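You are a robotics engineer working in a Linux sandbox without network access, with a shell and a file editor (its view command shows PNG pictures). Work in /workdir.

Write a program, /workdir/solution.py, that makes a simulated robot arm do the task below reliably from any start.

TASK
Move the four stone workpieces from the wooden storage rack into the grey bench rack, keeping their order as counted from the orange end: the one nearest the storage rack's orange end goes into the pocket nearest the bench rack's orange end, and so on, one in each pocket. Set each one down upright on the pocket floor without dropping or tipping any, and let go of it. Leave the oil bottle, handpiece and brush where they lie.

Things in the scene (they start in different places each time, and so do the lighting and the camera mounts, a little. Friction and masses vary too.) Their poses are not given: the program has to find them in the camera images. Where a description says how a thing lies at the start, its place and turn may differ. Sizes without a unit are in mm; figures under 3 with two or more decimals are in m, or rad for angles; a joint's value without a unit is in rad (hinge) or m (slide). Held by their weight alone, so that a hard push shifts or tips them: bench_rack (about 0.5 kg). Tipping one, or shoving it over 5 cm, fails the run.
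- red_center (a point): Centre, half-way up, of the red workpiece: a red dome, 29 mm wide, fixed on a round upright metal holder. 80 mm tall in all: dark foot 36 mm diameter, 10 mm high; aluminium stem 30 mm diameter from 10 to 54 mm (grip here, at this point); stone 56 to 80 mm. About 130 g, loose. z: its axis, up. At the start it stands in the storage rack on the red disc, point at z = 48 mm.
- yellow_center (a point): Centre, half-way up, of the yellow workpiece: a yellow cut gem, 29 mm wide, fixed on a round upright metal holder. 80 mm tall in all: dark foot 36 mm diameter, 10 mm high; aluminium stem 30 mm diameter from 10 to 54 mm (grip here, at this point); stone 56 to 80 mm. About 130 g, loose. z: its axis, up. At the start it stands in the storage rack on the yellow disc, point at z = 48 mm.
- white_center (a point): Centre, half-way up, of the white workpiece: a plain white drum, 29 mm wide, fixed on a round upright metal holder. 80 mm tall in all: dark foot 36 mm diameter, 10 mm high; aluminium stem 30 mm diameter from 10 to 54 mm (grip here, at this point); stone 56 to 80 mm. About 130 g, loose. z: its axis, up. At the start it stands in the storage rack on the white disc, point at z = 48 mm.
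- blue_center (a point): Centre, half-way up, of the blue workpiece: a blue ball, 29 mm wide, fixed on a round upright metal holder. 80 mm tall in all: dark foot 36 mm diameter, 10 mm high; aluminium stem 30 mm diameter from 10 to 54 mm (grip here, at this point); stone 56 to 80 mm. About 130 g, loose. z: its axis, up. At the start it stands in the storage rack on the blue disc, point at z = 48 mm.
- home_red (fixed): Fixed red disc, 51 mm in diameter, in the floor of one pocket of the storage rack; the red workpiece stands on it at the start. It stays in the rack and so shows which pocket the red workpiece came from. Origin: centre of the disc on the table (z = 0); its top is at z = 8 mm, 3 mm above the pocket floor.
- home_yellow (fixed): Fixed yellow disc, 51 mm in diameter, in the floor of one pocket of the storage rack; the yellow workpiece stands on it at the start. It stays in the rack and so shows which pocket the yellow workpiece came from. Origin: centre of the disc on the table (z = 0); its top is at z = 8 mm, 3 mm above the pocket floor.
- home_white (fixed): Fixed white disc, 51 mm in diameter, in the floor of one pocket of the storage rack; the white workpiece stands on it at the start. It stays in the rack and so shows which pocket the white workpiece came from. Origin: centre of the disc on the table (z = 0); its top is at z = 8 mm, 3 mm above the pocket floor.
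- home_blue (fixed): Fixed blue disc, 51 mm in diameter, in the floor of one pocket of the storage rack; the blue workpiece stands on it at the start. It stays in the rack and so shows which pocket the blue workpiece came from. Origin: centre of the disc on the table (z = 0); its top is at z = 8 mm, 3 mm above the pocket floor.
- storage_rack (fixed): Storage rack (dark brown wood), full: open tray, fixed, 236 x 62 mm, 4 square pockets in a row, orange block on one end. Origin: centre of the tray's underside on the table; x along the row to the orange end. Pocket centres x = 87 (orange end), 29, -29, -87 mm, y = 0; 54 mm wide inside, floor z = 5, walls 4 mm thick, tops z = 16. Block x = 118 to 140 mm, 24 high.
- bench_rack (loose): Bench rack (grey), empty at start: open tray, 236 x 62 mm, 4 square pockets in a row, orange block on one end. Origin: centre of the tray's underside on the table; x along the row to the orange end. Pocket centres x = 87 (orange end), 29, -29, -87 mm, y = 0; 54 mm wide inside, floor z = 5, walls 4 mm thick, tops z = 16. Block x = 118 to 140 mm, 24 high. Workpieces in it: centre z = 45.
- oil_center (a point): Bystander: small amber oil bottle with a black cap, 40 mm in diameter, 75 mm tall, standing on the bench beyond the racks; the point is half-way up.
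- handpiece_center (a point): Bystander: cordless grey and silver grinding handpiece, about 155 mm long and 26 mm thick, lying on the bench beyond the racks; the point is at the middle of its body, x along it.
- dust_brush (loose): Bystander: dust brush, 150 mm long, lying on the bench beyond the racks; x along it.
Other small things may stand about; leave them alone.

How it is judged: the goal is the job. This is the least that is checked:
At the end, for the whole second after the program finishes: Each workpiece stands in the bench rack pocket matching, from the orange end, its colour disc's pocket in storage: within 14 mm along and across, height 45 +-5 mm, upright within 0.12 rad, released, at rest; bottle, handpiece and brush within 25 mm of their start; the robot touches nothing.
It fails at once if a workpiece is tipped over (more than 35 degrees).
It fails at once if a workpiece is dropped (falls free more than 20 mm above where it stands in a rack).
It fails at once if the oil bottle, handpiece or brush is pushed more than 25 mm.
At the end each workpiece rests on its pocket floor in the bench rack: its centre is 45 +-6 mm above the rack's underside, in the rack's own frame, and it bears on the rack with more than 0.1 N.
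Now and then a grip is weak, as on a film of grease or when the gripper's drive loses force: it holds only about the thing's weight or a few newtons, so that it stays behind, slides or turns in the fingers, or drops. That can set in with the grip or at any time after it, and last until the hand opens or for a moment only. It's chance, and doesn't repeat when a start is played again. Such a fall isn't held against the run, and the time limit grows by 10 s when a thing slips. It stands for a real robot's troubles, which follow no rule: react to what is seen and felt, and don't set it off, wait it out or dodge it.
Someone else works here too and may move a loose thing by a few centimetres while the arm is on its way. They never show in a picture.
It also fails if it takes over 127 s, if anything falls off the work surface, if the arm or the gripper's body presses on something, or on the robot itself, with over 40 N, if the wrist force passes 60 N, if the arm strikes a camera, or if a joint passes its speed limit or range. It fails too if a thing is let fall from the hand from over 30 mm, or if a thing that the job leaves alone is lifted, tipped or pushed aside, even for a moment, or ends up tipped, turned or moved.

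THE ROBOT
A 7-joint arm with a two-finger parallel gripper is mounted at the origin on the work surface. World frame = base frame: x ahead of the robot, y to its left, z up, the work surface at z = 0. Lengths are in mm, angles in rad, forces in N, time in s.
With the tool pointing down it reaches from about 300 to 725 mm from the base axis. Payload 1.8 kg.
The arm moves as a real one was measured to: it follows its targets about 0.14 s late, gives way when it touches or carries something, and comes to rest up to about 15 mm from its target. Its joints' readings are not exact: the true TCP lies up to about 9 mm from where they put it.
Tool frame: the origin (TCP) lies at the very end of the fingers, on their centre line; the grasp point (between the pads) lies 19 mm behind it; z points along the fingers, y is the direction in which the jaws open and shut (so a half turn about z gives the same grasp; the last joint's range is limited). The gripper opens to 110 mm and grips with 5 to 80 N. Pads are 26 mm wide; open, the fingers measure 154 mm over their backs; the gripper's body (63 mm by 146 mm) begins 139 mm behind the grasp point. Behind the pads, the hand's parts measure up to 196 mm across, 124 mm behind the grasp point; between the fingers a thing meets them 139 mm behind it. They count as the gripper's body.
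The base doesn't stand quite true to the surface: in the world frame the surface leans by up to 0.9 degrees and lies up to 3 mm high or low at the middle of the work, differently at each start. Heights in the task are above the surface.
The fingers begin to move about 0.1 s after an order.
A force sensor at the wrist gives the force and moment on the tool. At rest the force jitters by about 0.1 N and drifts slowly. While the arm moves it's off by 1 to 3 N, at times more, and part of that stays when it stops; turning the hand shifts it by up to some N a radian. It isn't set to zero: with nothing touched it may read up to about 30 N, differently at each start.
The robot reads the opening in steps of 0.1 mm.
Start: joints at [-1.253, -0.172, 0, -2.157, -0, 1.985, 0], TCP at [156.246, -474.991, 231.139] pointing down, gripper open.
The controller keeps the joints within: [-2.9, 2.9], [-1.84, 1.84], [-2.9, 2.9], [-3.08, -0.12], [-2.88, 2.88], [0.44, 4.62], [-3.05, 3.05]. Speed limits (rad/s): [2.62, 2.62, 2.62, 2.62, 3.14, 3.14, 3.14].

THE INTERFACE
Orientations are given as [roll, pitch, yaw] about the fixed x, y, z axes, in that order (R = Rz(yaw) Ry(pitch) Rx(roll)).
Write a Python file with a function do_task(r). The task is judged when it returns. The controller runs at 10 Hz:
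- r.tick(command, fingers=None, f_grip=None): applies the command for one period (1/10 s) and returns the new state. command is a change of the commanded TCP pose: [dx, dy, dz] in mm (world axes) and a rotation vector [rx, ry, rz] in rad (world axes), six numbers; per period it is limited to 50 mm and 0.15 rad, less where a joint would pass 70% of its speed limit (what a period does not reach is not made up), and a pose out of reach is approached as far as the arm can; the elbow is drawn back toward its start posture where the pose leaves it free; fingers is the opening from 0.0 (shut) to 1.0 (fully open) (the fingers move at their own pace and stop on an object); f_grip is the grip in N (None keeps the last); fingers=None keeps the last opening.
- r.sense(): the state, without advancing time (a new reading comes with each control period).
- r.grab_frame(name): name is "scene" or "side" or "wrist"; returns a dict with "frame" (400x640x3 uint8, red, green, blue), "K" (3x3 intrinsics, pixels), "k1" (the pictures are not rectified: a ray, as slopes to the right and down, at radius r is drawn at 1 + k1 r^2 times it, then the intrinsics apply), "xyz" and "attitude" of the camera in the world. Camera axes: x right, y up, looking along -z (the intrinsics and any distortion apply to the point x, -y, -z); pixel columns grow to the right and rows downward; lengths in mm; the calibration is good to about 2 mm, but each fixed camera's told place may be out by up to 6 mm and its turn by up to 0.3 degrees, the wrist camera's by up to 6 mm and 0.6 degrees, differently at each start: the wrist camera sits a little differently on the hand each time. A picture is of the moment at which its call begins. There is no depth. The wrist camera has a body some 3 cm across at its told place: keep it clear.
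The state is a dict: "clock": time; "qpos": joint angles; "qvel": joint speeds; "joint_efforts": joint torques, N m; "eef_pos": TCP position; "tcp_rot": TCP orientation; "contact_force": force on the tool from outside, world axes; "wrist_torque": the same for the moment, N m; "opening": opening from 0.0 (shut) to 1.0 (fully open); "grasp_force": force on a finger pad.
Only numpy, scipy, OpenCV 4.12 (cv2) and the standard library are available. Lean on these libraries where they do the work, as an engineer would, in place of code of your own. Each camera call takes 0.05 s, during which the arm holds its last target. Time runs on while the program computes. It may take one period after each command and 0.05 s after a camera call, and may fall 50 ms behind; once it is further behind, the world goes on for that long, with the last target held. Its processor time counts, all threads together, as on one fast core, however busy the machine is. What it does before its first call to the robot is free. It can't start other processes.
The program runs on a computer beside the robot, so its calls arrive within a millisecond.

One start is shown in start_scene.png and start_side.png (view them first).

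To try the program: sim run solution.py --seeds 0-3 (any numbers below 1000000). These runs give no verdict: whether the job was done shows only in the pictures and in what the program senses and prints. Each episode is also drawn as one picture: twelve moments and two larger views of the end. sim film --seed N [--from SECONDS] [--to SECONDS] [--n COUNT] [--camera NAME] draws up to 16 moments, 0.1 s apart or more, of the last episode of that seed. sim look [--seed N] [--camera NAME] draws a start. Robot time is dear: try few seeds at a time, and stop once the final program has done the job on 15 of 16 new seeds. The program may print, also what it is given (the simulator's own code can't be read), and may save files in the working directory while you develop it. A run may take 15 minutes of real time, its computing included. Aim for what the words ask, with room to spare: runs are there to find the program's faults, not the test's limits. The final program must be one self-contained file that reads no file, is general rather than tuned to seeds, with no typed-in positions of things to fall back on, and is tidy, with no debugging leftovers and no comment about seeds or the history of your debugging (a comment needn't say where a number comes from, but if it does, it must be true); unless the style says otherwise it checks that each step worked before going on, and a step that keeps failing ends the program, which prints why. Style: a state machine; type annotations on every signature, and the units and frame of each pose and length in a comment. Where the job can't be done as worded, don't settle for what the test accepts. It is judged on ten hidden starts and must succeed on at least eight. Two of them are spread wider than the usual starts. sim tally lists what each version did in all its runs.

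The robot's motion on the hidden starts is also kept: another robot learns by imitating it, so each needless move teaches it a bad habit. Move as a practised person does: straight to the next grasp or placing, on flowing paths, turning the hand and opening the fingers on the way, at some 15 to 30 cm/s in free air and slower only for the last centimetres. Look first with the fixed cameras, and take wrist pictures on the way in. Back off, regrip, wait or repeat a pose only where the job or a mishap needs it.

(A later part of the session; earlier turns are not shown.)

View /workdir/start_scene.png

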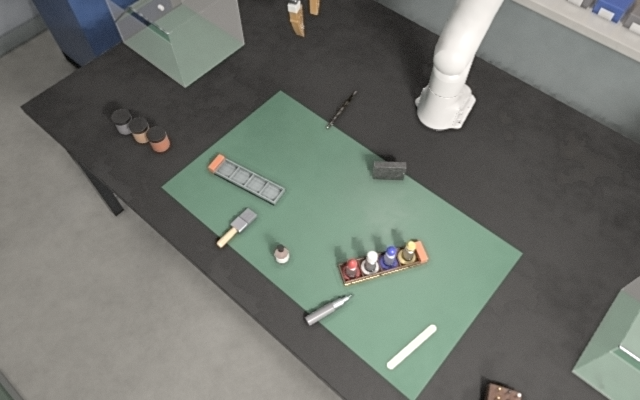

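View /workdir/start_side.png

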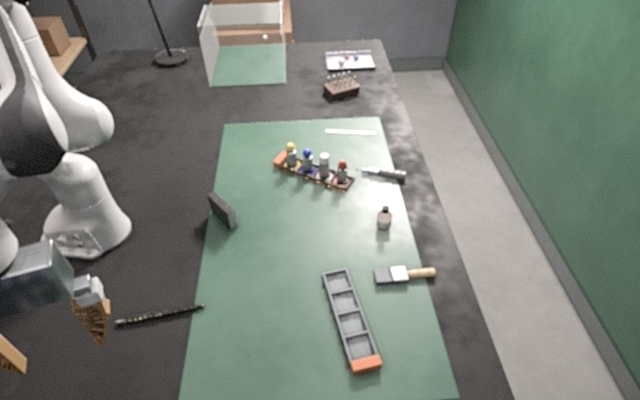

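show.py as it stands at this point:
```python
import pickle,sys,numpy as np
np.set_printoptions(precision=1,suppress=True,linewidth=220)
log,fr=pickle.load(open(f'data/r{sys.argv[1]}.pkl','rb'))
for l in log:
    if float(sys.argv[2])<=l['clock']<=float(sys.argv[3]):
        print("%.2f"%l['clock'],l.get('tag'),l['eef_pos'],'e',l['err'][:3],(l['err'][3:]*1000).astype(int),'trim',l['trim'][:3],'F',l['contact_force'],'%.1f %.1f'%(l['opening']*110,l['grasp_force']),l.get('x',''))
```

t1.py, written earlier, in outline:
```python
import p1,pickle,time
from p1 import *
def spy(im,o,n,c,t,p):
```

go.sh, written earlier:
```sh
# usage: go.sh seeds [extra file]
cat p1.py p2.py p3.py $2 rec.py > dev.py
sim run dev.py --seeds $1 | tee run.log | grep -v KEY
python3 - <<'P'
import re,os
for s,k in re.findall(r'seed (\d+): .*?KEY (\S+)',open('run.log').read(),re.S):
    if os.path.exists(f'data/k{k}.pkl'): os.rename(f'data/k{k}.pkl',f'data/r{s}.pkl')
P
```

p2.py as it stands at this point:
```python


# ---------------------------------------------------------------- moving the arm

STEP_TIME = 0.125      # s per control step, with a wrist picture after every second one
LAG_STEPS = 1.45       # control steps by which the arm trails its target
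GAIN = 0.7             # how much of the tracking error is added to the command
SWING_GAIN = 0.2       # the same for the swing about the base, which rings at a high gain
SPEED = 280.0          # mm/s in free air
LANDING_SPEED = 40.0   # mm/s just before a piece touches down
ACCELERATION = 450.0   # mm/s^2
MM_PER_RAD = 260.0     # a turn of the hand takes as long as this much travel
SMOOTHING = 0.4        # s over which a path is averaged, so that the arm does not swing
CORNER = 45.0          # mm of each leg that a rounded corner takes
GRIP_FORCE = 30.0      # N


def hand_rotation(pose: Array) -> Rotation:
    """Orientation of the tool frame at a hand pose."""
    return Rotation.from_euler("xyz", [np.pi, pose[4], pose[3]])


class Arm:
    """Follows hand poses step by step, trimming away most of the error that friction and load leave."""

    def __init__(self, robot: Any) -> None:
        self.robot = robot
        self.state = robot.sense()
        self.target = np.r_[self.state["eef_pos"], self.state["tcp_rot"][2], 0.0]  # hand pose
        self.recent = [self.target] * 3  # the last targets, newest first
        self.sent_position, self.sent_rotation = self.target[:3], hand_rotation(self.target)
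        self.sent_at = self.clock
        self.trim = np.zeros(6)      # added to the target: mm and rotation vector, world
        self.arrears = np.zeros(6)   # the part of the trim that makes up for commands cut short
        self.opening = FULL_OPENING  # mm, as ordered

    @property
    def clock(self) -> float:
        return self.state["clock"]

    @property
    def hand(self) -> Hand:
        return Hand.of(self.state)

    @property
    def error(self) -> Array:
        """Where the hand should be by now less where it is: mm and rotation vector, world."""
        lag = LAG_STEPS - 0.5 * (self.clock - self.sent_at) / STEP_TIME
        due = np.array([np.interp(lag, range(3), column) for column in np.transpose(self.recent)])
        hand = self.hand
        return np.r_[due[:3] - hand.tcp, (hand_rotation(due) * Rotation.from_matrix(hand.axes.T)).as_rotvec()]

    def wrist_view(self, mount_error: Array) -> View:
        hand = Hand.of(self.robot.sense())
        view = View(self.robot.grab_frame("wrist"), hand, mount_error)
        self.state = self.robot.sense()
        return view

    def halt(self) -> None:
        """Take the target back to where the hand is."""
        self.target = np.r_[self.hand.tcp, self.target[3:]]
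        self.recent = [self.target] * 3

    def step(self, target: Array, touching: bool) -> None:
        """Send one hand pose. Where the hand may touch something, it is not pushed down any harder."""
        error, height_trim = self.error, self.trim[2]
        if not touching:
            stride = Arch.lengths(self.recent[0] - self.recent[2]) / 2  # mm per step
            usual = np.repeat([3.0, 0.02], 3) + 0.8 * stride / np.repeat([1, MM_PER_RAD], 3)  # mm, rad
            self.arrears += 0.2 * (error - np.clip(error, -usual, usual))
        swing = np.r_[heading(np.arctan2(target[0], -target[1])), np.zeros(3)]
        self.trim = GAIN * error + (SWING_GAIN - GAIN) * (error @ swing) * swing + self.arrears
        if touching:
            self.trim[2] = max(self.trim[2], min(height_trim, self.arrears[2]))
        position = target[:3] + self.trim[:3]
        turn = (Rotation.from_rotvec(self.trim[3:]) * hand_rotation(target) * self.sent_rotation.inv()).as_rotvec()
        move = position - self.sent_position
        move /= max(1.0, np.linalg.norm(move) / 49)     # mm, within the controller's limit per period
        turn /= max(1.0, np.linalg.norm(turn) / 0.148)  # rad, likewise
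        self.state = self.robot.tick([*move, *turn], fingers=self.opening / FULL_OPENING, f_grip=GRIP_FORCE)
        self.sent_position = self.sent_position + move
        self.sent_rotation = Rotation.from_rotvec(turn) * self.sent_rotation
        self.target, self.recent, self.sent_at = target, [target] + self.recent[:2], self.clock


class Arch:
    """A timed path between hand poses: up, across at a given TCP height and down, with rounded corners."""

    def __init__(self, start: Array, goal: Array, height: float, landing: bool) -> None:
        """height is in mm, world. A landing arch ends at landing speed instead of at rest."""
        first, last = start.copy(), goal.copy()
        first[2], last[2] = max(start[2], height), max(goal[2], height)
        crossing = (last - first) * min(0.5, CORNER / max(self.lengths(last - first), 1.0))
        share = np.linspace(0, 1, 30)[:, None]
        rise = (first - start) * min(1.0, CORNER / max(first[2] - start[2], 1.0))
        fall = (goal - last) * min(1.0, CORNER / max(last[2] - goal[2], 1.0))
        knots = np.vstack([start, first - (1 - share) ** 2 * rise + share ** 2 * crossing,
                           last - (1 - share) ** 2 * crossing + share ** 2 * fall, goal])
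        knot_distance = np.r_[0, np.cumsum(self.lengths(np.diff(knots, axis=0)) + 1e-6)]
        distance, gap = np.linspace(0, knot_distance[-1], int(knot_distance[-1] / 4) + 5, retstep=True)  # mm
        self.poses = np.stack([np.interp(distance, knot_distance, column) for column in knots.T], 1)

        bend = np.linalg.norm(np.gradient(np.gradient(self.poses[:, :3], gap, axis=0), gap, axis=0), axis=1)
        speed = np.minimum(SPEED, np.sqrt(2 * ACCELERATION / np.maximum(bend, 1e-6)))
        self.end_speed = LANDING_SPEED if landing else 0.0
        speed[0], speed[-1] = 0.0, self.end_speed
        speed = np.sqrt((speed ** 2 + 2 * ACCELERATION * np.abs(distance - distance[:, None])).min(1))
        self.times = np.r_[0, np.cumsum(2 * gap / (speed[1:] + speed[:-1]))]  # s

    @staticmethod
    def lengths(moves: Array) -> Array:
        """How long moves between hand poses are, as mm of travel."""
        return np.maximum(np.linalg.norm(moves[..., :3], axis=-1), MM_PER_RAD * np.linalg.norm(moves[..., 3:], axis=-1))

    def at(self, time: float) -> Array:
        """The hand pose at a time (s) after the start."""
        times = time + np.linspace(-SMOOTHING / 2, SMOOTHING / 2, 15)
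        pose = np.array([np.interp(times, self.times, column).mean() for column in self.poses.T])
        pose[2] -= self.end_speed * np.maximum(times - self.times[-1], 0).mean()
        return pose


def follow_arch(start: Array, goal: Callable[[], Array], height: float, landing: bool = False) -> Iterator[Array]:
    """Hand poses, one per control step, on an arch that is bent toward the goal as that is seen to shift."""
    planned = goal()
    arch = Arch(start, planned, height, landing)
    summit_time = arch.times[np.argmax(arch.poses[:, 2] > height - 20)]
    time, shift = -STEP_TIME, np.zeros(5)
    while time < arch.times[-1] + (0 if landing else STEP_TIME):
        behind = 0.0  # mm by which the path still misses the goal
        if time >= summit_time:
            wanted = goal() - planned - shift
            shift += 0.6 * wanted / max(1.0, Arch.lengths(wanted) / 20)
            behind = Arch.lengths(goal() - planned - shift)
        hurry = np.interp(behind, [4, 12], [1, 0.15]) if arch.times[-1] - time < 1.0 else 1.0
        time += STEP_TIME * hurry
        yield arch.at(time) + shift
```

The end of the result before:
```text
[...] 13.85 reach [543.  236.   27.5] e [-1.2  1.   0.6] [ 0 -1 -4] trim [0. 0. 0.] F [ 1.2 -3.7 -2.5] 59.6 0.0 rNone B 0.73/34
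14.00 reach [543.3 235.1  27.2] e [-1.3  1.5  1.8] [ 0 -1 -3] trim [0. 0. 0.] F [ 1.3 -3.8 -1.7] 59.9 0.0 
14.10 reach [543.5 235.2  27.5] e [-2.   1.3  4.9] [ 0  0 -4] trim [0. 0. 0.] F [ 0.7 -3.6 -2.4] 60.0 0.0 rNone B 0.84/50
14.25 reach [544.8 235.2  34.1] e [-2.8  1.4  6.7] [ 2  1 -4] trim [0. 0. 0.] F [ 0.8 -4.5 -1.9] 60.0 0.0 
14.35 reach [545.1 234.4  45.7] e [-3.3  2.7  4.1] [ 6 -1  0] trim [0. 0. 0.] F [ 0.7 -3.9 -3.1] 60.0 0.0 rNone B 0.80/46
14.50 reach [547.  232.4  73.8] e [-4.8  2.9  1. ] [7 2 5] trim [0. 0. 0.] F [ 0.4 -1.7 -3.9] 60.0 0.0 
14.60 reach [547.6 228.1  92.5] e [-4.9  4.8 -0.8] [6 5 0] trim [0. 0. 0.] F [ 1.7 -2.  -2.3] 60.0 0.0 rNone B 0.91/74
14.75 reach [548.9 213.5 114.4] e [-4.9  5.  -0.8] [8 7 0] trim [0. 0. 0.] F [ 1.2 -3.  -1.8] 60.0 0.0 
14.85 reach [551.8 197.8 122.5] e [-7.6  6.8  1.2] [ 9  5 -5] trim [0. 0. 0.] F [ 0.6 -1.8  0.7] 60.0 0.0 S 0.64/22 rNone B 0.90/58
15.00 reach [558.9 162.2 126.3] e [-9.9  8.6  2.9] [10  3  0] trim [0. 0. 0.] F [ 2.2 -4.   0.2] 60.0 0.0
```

```bash
cd /workdir; sed -i 's/time, shift = -STEP_TIME, np.zeros(5)/time, shift = 0.0, np.zeros(5)/' p2.py; time sh go.sh 2-7
```

```text
seed 2: ran (30.61 s, 0.21 s of it while the program computed)
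  peaks (forces smoothed over 0.04 s; joint_speed as a share of its limit): {'wrist_N': 7.3, 'joint_speed': 0.33}; upsets: ['bench_rack was moved 19 mm at 5.4 s']
  printed:
     7.0 release yellow hold [-1.2  0.  19.9] 0.0 foot [-0.5 -1.5 -0. ] push [-0.7  1.2  5.5]
     14.0 release blue hold [-2.4  0.  19.4] 0.0 foot [-0.3 -0.9 -0.7] push [-0.4  0.3  3.8]
     20.8 release red hold [-2.6  0.  20.9] 0.0 foot [-0.4 -1.4  1. ] push [-1.1  0.4  5.7]
     27.8 release white hold [-1.8  0.  22.4] 0.0 foot [-0.6 -1.1 -1.9] push [-1.3  0.   4.9]
    All four workpieces stand in the bench rack.
     end red [ 0.3  0.7 -0. ] True 29.2
     end yellow [ 0.5  1.9 -0. ] True 8.2
     end white [ 0.2  4.9 -0. ] True 29.2
     end blue [-0.5  1.8 -0. ] True 15.2
seed 3: ran (33.57 s, 0.17 s of it while the program computed)
  peaks (forces smoothed over 0.04 s; joint_speed as a share of its limit): {'wrist_N': 9.73, 'joint_speed': 0.54}; upsets: ['bench_rack was moved 25 mm at 5.4 s']
  printed:
     8.2 release red hold [ 1.6 -0.  21.4] 0.0 foot [ 2.  -3.   0.3] push [-1.4 -1.2  8.2]
     15.7 release white hold [ 0.9 -0.  21.4] 0.0 foot [-0.9  1.5 -2.2] push [-1.4  0.3  7. ]
     22.9 release yellow hold [ 0.1 -0.  20.5] 0.0 foot [-0.4  1.2 -1.4] push [-0.2 -0.8  5.4]
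     30.8 release blue hold [ 0.  -0.  21.8] 0.0 foot [ 0.6 -0.9 -1.3] push [-0.6 -0.4  4.9]
    All four workpieces stand in the bench rack.
     end red [2.9 2.2 0. ] True 32.1
     end yellow [-0.6 -1.1 -0. ] True 32.1
     end white [-2.4 -2.  -0. ] True 29.1
     end blue [-0.8  1.1  0. ] True 32.1
seed 4: ran (29.25 s)
  peaks (forces smoothed over 0.04 s; joint_speed as a share of its limit): {'wrist_N': 10.98, 'joint_speed': 0.35}
  printed:
     7.7 release red hold [-0.4  0.  22.4] 0.0 foot [ 0.1 -0.3 -1.7] push [-1.2  0.7  7. ]
     14.8 release yellow hold [-0.9  0.  19.7] 0.0 foot [-1.1 -0.4 -3.8] push [-0.6 -0.3  3.7]
     21.9 release white hold [ 0.6 -0.  20.8] 0.0 foot [-0.4 -1.1 -1.3] push [-1.8  0.2  7.9]
    27.9 s, blue piece: the bench rack is not where it was
    Stopped: rack
     end red [-0.1  0.6 -0. ] True 9.1
     end yellow [ 0.3 -0.4  0. ] True 16.1
     end white [1.5 0.3 0. ] True 23.1
     end blue [ 2.4 -0.5  3. ] False 25.6
seed 5: ran (30.91 s, 0.16 s of it while the program computed)
  peaks (forces smoothed over 0.04 s; joint_speed as a share of its limit): {'wrist_N': 11.07, 'joint_speed': 0.31}
  printed:
     6.7 release red hold [ 1.2  0.  20.4] 0.0 foot [ 0.1  1.6 -1.7] push [-1.1  0.4  8.8]
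     13.8 release white hold [-1.1  0.  22.1] 7.5 foot [ 1.  -1.7 -3.1] push [-0.9 -0.2  6.6]
     21.0 release blue hold [-1.9 -0.  18.4] 0.0 foot [-0.4  1.1 -4.3] push [-0.6  0.   3.5]
     28.2 release yellow hold [-1.8  0.  21.5] 0.0 foot [-0.3  1.3 -3.2] push [-5.  -0.6 18.4]
    All four workpieces stand in the bench rack.
     end red [-1.7 -0.6 -0. ] True 8.3
     end yellow [-0.9 -0.  -0. ] True 29.4
     end white [-2.8  3.1 -0. ] True 29.4
     end blue [-1.8  0.5 -0. ] True 29.4
seed 6: ran (30.0 s)
  peaks (forces smoothed over 0.04 s; joint_speed as a share of its limit): {'wrist_N': 8.58, 'joint_speed': 0.33}
  printed:
     7.7 release white hold [-2.8 -0.  21.1] 0.0 foot [ 0.7 -0.7  0.3] push [-1.   0.4  8.2]
     14.3 release blue hold [ 0.2  0.  20.7] 0.0 foot [ 0.3 -2.1 -1.2] push [-0.1 -0.1  4.2]
     20.9 release yellow hold [ 0.6  0.  20.9] 0.0 foot [ 0.  -2.3 -0.7] push [-0.7  0.5  3.5]
     27.4 release red hold [ 0.2  0.  21.9] 0.0 foot [ 0.3 -2.3 -1.4] push [-4.4 -1.6 20. ]
    All four workpieces stand in the bench rack.
     end red [ 2.2 -0.6 -0. ] True 28.6
     end yellow [ 3.2 -1.  -0. ] True 28.6
     end white [ 2.1 -0.1 -0. ] True 22.1
     end blue [ 5.1 -1.3 -0. ] True 28.6
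seed 7: ran (14.25 s)
  peaks (forces smoothed over 0.04 s; joint_speed as a share of its limit): {'wrist_N': 9.91, 'joint_speed': 0.32}
  printed:
     7.1 release white hold [ 2.5  0.  23.3] 0.0 foot [-0.8  0.2 -1.2] push [-3.4 -0.8 11.3]
    12.9 s, yellow piece: the bench rack is not where it was
    Stopped: rack
     end red [0.8 1.7 3. ] False 11.8
     end yellow [ 0.2 -3.   3. ] False 10.8
     end white [ 0.7  0.4 -0. ] True 8.3
     end blue [ 5.2 -3.7  3. ] False 12.1
seed 2 drawn, picture: /workdir/pics/film_42_2.png
seed 3 drawn, picture: /workdir/pics/film_42_3.png
seed 4 drawn, picture: /workdir/pics/film_42_4.png
seed 5 drawn, picture: /workdir/pics/film_42_5.png
seed 6 drawn, picture: /workdir/pics/film_42_6.png
seed 7 drawn, picture: /workdir/pics/film_42_7.png
6 run

real	1m29.781s
user	0m0.518s
sys	0m0.316s
```

```bash
cd /workdir; python3 show.py 4 25.5 28 | cut -c1-34,100- ; python3 show.py 7 10.5 13| cut -c1-34,100-; python3 show.py 6 26.6 27.8; python3 show.py 5 10 14 | grep -o 'w[[N].*'; cat > t4.py <<'E'
from t1 import *
import sys
o=[]
for a in sys.argv[1:]:
    s,t=a.split(':');log,fr=pickle.load(open(f'data/r{s}.pkl','rb'))
    n,i,st,f=min(fr[2:],key=lambda x:abs(x[2]['clock']-float(t)));l=log[i];v=View(f,Hand.of(st),l['mount'])
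    feet=dict(l['feet'])
    if l['hold']: feet[l['cur']]=v.hand.to_world(l['hold'][0])
    calls.clear();r=measure_rack(v,rack_edges({}),l['P']['B'],list(feet.values()));print(a,l['P']['B'],r,calls and calls[-1][1].spread)
    o.append(draw(f['frame'],calls[-1][0] if calls else [],2)[:740,400:1040])
cv2.imwrite('m.png',np.vstack([np.hstack(o[i:i+3]) for i in range(0,len(o),3)]))
E
python3 t4.py 4:26.8 4:27.3 4:27.8 7:11.8 7:12.3 7:12.8
```

View /workdir/m.png

```text
25.55 grip [596.4 323.   31.7] e [0 0.0 S 0.84/30 b[-0.2 -0.1]
25.70 grip [595.2 321.6  29.2] e [7 30.0 
25.80 carry [595.3 321.6  29.3] e .7 30.0 b[-0.3  1.4] S 0.88/19
25.95 carry [595.4 321.6  29.5] e .7 30.0 
26.05 carry [596.1 321.3  31.5] e .7 30.0 b[-0.1  1.1] S 0.88/19
26.20 carry [596.7 319.9  46.3] e .7 30.0 
26.30 carry [597.1 317.6  64.7] e 30.0 b[-1.1  1.1] S 0.90/25
26.45 carry [598.9 311.   97.6] e .7 30.0 
26.55 carry [599.8 303.2 113.9] e  26.7 30.0 b[-2.   1.1] S 0.97/37
26.70 carry [600.6 279.7 124.6] e .7 30.0 
26.80 carry [597.9 255.1 124.5] e  26.7 30.0 b[-2.6  0.2] S 0.92/82
26.95 carry [593.6 210.7 123.3] e  26.7 30.0 
27.05 carry [591.6 182.1 124.8] e .7 30.0 b[-1.   1.4] S 0.91/164
27.20 carry [586.1 138.6 128.3] e .7 30.0 
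27.30 carry [581.2 111.2 129.2] e  26.7 30.0 b[-1.2  0.7] S 0.91/187
27.45 carry [574.6  69.2 127.5] e  26.7 30.0 
27.55 carry [571.6  43.  125.9] e  26.7 30.0 b[-0.3  1.6] S 0.89/121
27.70 carry [567.7   5.2 123. ] e  26.7 30.0 
27.80 carry [565.7 -14.  118.8] e .7 30.0 b[1.7 1.9] S 0.86/58 B 0.32/-16
27.95 carry [560.3 -32.6 106.9] e 30.0 
10.55 reach [ 573.3 -174.3   33.9] 60.0 0.0 S 0.97/103 y[-0.2 -0.1]
10.70 reach [ 573.4 -174.7   31.8].0 0.0 
10.80 grip [ 573.6 -174.7   31.7] 60.0 0.0 S 0.95/98 y[ 0. -0.]
10.95 grip [ 573.9 -174.2   31.5] 27.4 29.9 
11.05 carry [ 574.1 -174.2   31.5] 27.4 29.9 y[-0.2  0.7] S 0.94/84
11.20 carry [ 574.4 -174.    31.8] 26.8 25.7 
11.30 carry [ 574.7 -173.3   34.2] 26.8 25.6 y[-0.1  0.3] S 0.97/92
11.45 carry [ 574.9 -171.    49.2] 26.8 25.6 
11.55 carry [ 575.5 -168.4   67.2] 26.8 25.6 y[-0.1  0.3] S 0.95/98
11.70 carry [ 576.6 -161.3   99. ] 26.8 25.6 
11.80 carry [ 575.9 -152.1  114.7] 26.8 25.6 y[0.  0.2] S 1.00/122
11.95 carry [ 574.  -127.3  125.6] 26.8 25.6 
12.05 carry [ 570.  -104.1  125.8] -1.5] 26.8 25.6 y[0.  0.3] S 0.96/101
12.20 carry [560.1 -60.2 124.1] e .1] 26.8 25.6 
12.30 carry [554.5 -31.5 125.2] e .6] 26.8 25.6 y[-0.3  0.2] S 0.96/66
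12.45 carry [546.3  11.7 128.6] e .5] 26.8 25.6 
12.55 carry [540.3  37.7 129.4] e .6] 26.8 25.6 y[-0.   0.4]
12.70 carry [531.5  75.1 126.7] e .3] 26.8 25.6 
12.80 carry [527.   94.9 122.8] e  26.8 25.6 y[0.2 0.4] B 0.42/-6
12.95 carry [520.2 116.6 113.5] e .8 25.6 
26.70 carry [648.4 -15.5  61.5] e [1.6 2.7 8.2] [14 -7  3] trim [0. 0. 0.] F [-2.5  6.8 -0.8] 27.3 30.0 
26.80 carry [649.1 -15.5  50.9] e [0.5 2.1 5.9] [14 -8  2] trim [0. 0. 0.] F [-2.3  6.2 -0.7] 27.3 30.0 r[0.1 0. ] B 0.98/60
26.95 set_down [649.9 -15.7  42.8] e [0.  2.2 3.3] [14 -7  2] trim [0. 0. 0.] F [-1.8  6.2 -1.2] 27.3 30.0 
27.05 set_down [650.  -16.   39.8] e [0.1 2.3 0.9] [12 -4  3] trim [0. 0. 0.] F [-2.1  6.4  0.1] 27.3 30.0 r[0.5 0. ] B 0.98/59
27.20 set_down [648.9 -16.   34.2] e [0.8 2.2 0.8] [12 -4  4] trim [0. 0. 0.] F [-2.9  5.5 -0.3] 27.3 30.0 
27.30 set_down [648.6 -15.9  29.8] e [-0.1  2.1 -1.7] [11 -1  4] trim [0. 0. 0.] F [-6.9  4.3 19.8] 27.4 30.0 r[0.8 0.5] B 0.98/57
27.45 release [650. -16.  30.] e [-0.5  2.  -5.9] [10  0  4] trim [0. 0. 0.] F [-3.2  5.6  5. ] 27.4 30.0 
27.55 release [649.8 -15.8  29.6] e [-0.3  1.3 -1.7] [ 8 -1  4] trim [0. 0. 0.] F [-2.8  6.1  0.6] 50.7 0.0 B 0.95/56 r[ 0.6 -2.6]
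27.70 withdraw [649.8 -14.6  29.5] e [-0.3  0.5  0.4] [ 7 -1  3] trim [0. 0. 0.] F [-2.7  6.4  0.6] 59.6 0.0 
27.80 withdraw [650.  -14.1  29.7] e [-1.  -0.1  4.4] [6 0 3] trim [0. 0. 0.] F [-2.7  6.3  0.3] 59.9 0.0 B 0.98/64 r[-0.2  0.1]
w[ 0.1 -0.5]
w[-0.2  0.3]
w[0.9 0.4] S 0.91/79
w[1.3 0.6] S 0.90/81
w[1.  0.3] S 0.92/101
w[0.9 0.5] S 0.90/104
wNone S 0.90/110 B 0.72/18
wNone S 0.80/98 B 1.00/74
wNone S 0.70/56 B 1.00/75
w[ 7.8 -0.2] S 0.58/12 B 1.00/56
wNone B 1.00/45
w[5.4 0.2] B 1.00/23
w[5.7 0.4] B 1.00/18
w[7.8 0.5]
w[8.8 0.5]
w[7.5 0.5]
4:26.8 [ 519.41 -116.6     4.34    4.24] Sighting(pose=array([ 519.41, -116.6 ,    4.34,    4.24]), support=0.0, weight=0.0, sharp=False) []
4:27.3 [ 519.41 -116.6     4.34    4.24] Sighting(pose=array([ 519.41, -116.6 ,    4.34,    4.24]), support=0.0, weight=0.0, sharp=False) []
4:27.8 [ 519.41 -116.6     4.34    4.24] Sighting(pose=array([ 519.41, -116.6 ,    4.34,    4.24]), support=0.0, weight=0.0, sharp=False) []
7:11.8 [481.56 205.18   4.46   2.03] Sighting(pose=array([481.56, 205.18,   4.46,   2.03]), support=0.0, weight=0.0, sharp=False) []
7:12.3 [481.56 205.18   4.46   2.03] Sighting(pose=array([481.56, 205.18,   4.46,   2.03]), support=0.0, weight=0.0, sharp=False) []
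7:12.8 [481.56 205.18   4.46   2.03] Sighting(pose=array([481.56, 205.18,   4.46,   2.03]), support=0.0, weight=0.0, sharp=False) []
```

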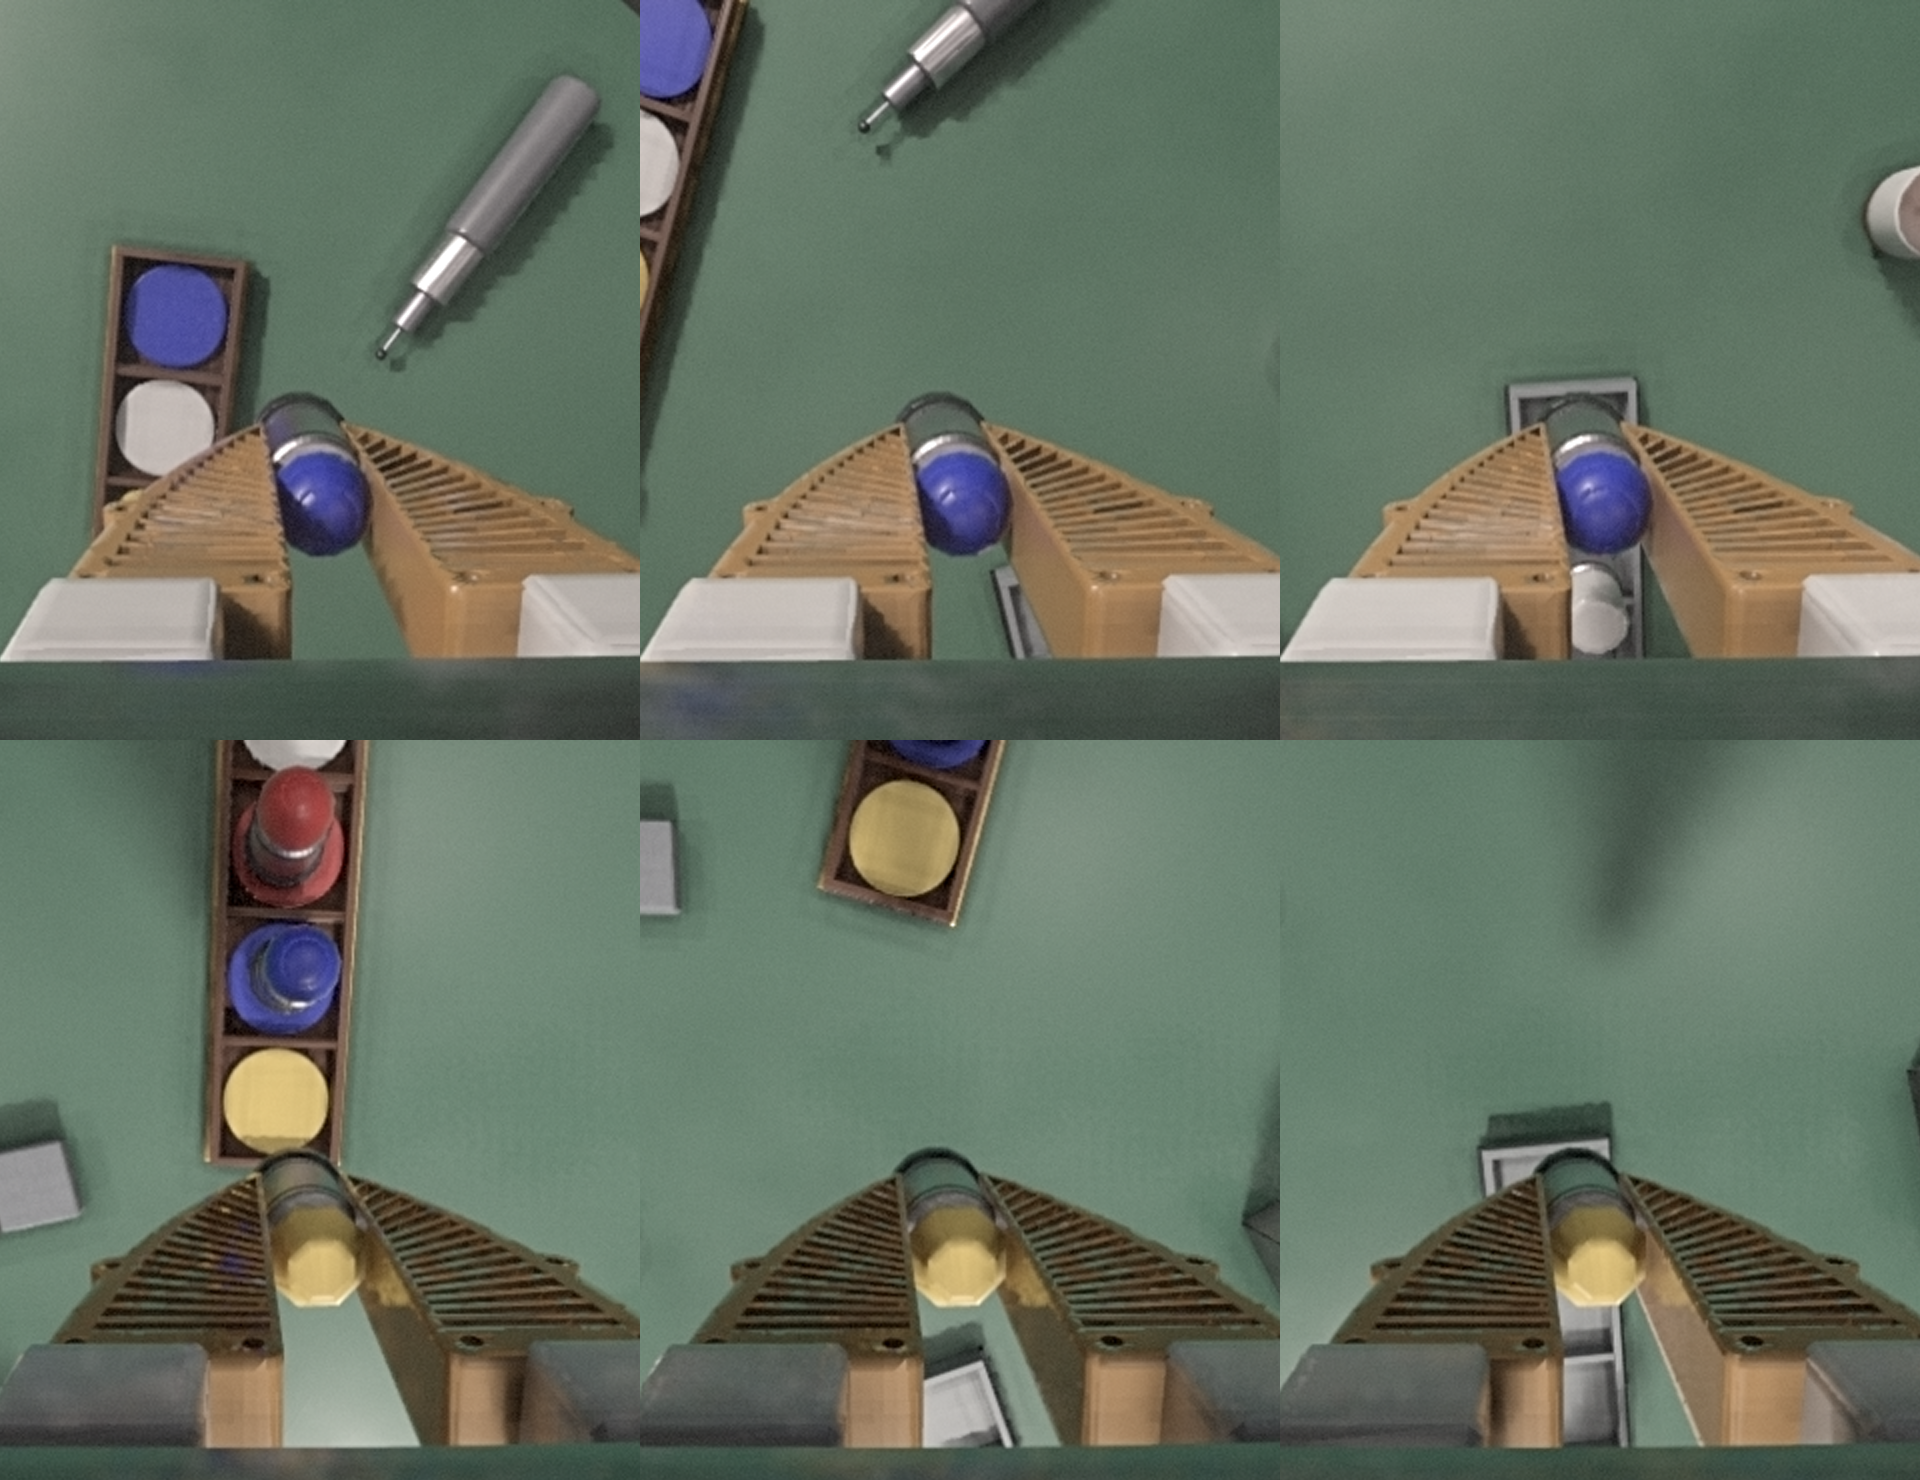

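```bash
cd /workdir; python3 show.py 5 10.8 14.2 | sed 's/ e \[.*F / F /'; python3 - <<'E'
import pickle,cv2,numpy as np
log,fr=pickle.load(open('data/r5.pkl','rb'))
o=[cv2.resize(f['frame'][180:300,300:410,::-1],None,fx=3,fy=3,interpolation=2) for n,i,st,f in fr if 10.9<st['clock']<13.9][:12]
cv2.imwrite('m.png',np.vstack([np.hstack(o[:6]),np.hstack(o[6:])]))
E
```

View /workdir/m.png

```text
10.80 carry [524.7 -86.8  42.8] F [ 1.9 -5.1 -4.9] 27.4 30.0 w[1.3 0.6] S 0.90/81
10.95 carry [527.3 -85.7  72.1] F [ 1.1 -5.1 -2.1] 27.4 30.0 
11.05 carry [530.5 -82.5  93.3] F [ 1.5 -5.3 -0.7] 27.4 30.0 w[1.  0.3] S 0.92/101
11.20 carry [535.8 -72.7 117.8] F [ 1.  -6.  -0.7] 27.4 30.0 
11.30 carry [540.3 -63.  125.5] F [-0.2 -5.2 -2.4] 27.4 30.0 w[0.9 0.5] S 0.90/104
11.45 carry [550.5 -42.5 131.6] F [-1.1 -5.5 -1.5] 27.4 30.0 
11.55 carry [561.  -26.  133.5] F [-0.2 -7.  -1.4] 27.4 30.0 wNone S 0.90/110 B 0.72/18
11.70 carry [581.2   1.3 133.9] F [ 0.9 -5.8 -0.4] 27.4 30.0 
11.80 carry [594.1  17.8 132.4] F [-0.7 -7.4 -2. ] 27.4 30.0 wNone S 0.80/98 B 1.00/74
11.95 carry [612.8  43.4 130.3] F [ 0.6 -6.2 -2.4] 27.4 30.0 
12.05 carry [624.5  59.4 130.3] F [ 1.2 -5.3 -1.9] 26.6 30.1 wNone S 0.70/56 B 1.00/75
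12.20 carry [643.   84.7 132.1] F [ 1.8 -7.  -0.6] 26.4 30.0 
12.30 carry [654.9 101.1 132.9] F [-0.6 -4.5 -1.7] 26.4 30.0 w[ 7.8 -0.2] S 0.58/12 B 1.00/56
12.45 carry [672.8 126.9 132.2] F [ 0.5 -6.1 -2.6] 26.4 30.0 
12.55 carry [683.3 141.3 130.8] F [ 0.8 -6.5 -3.2] 26.4 30.0 wNone B 1.00/45
12.70 carry [697.9 159.2 124.8] F [ 1.4 -5.  -1.8] 26.4 30.0 
12.80 carry [704.1 166.7 115.1] F [ 2.1 -5.7 -0.6] 26.4 30.0 w[5.4 0.2] B 1.00/23
12.95 carry [707.1 173.   92.2] F [ 0.8 -6.4 -2.5] 26.4 30.0 
13.05 carry [710.  175.   74.7] F [ 0.4 -5.3 -2.6] 26.4 30.0 w[5.7 0.4] B 1.00/18
13.20 carry [713.4 175.5  51.4] F [ 0.7 -4.9 -5.2] 26.4 30.0 
13.30 set_down [714.2 174.9  41.7] F [ 0.3 -5.3 -3.4] 26.4 30.0 w[7.8 0.5]
13.45 set_down [715.  174.1  35.9] F [ 1.  -5.8 -2.8] 26.4 30.0 
13.55 set_down [715.6 173.7  35.8] F [ 0.4 -5.9 -1.7] 26.4 30.0 w[8.8 0.5]
13.70 set_down [716.4 172.4  34.7] F [ 0.9 -5.8 -2.3] 26.4 30.0 
13.80 set_down [716.3 171.5  33.4] F [-0.2 -6.   4. ] 26.6 30.0 w[7.5 0.5]
13.95 release [717.  171.5  33.4] F [-0.1 -6.3  4.2] 26.6 30.0 
14.05 release [716.7 171.1  33. ] F [ 0.9 -6.1 -1.3] 50.2 0.0 B 1.00/16 wNone
14.20 reach [716.5 170.4  32.5] F [ 0.9 -5.9 -1.2] 59.6 0.0
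```

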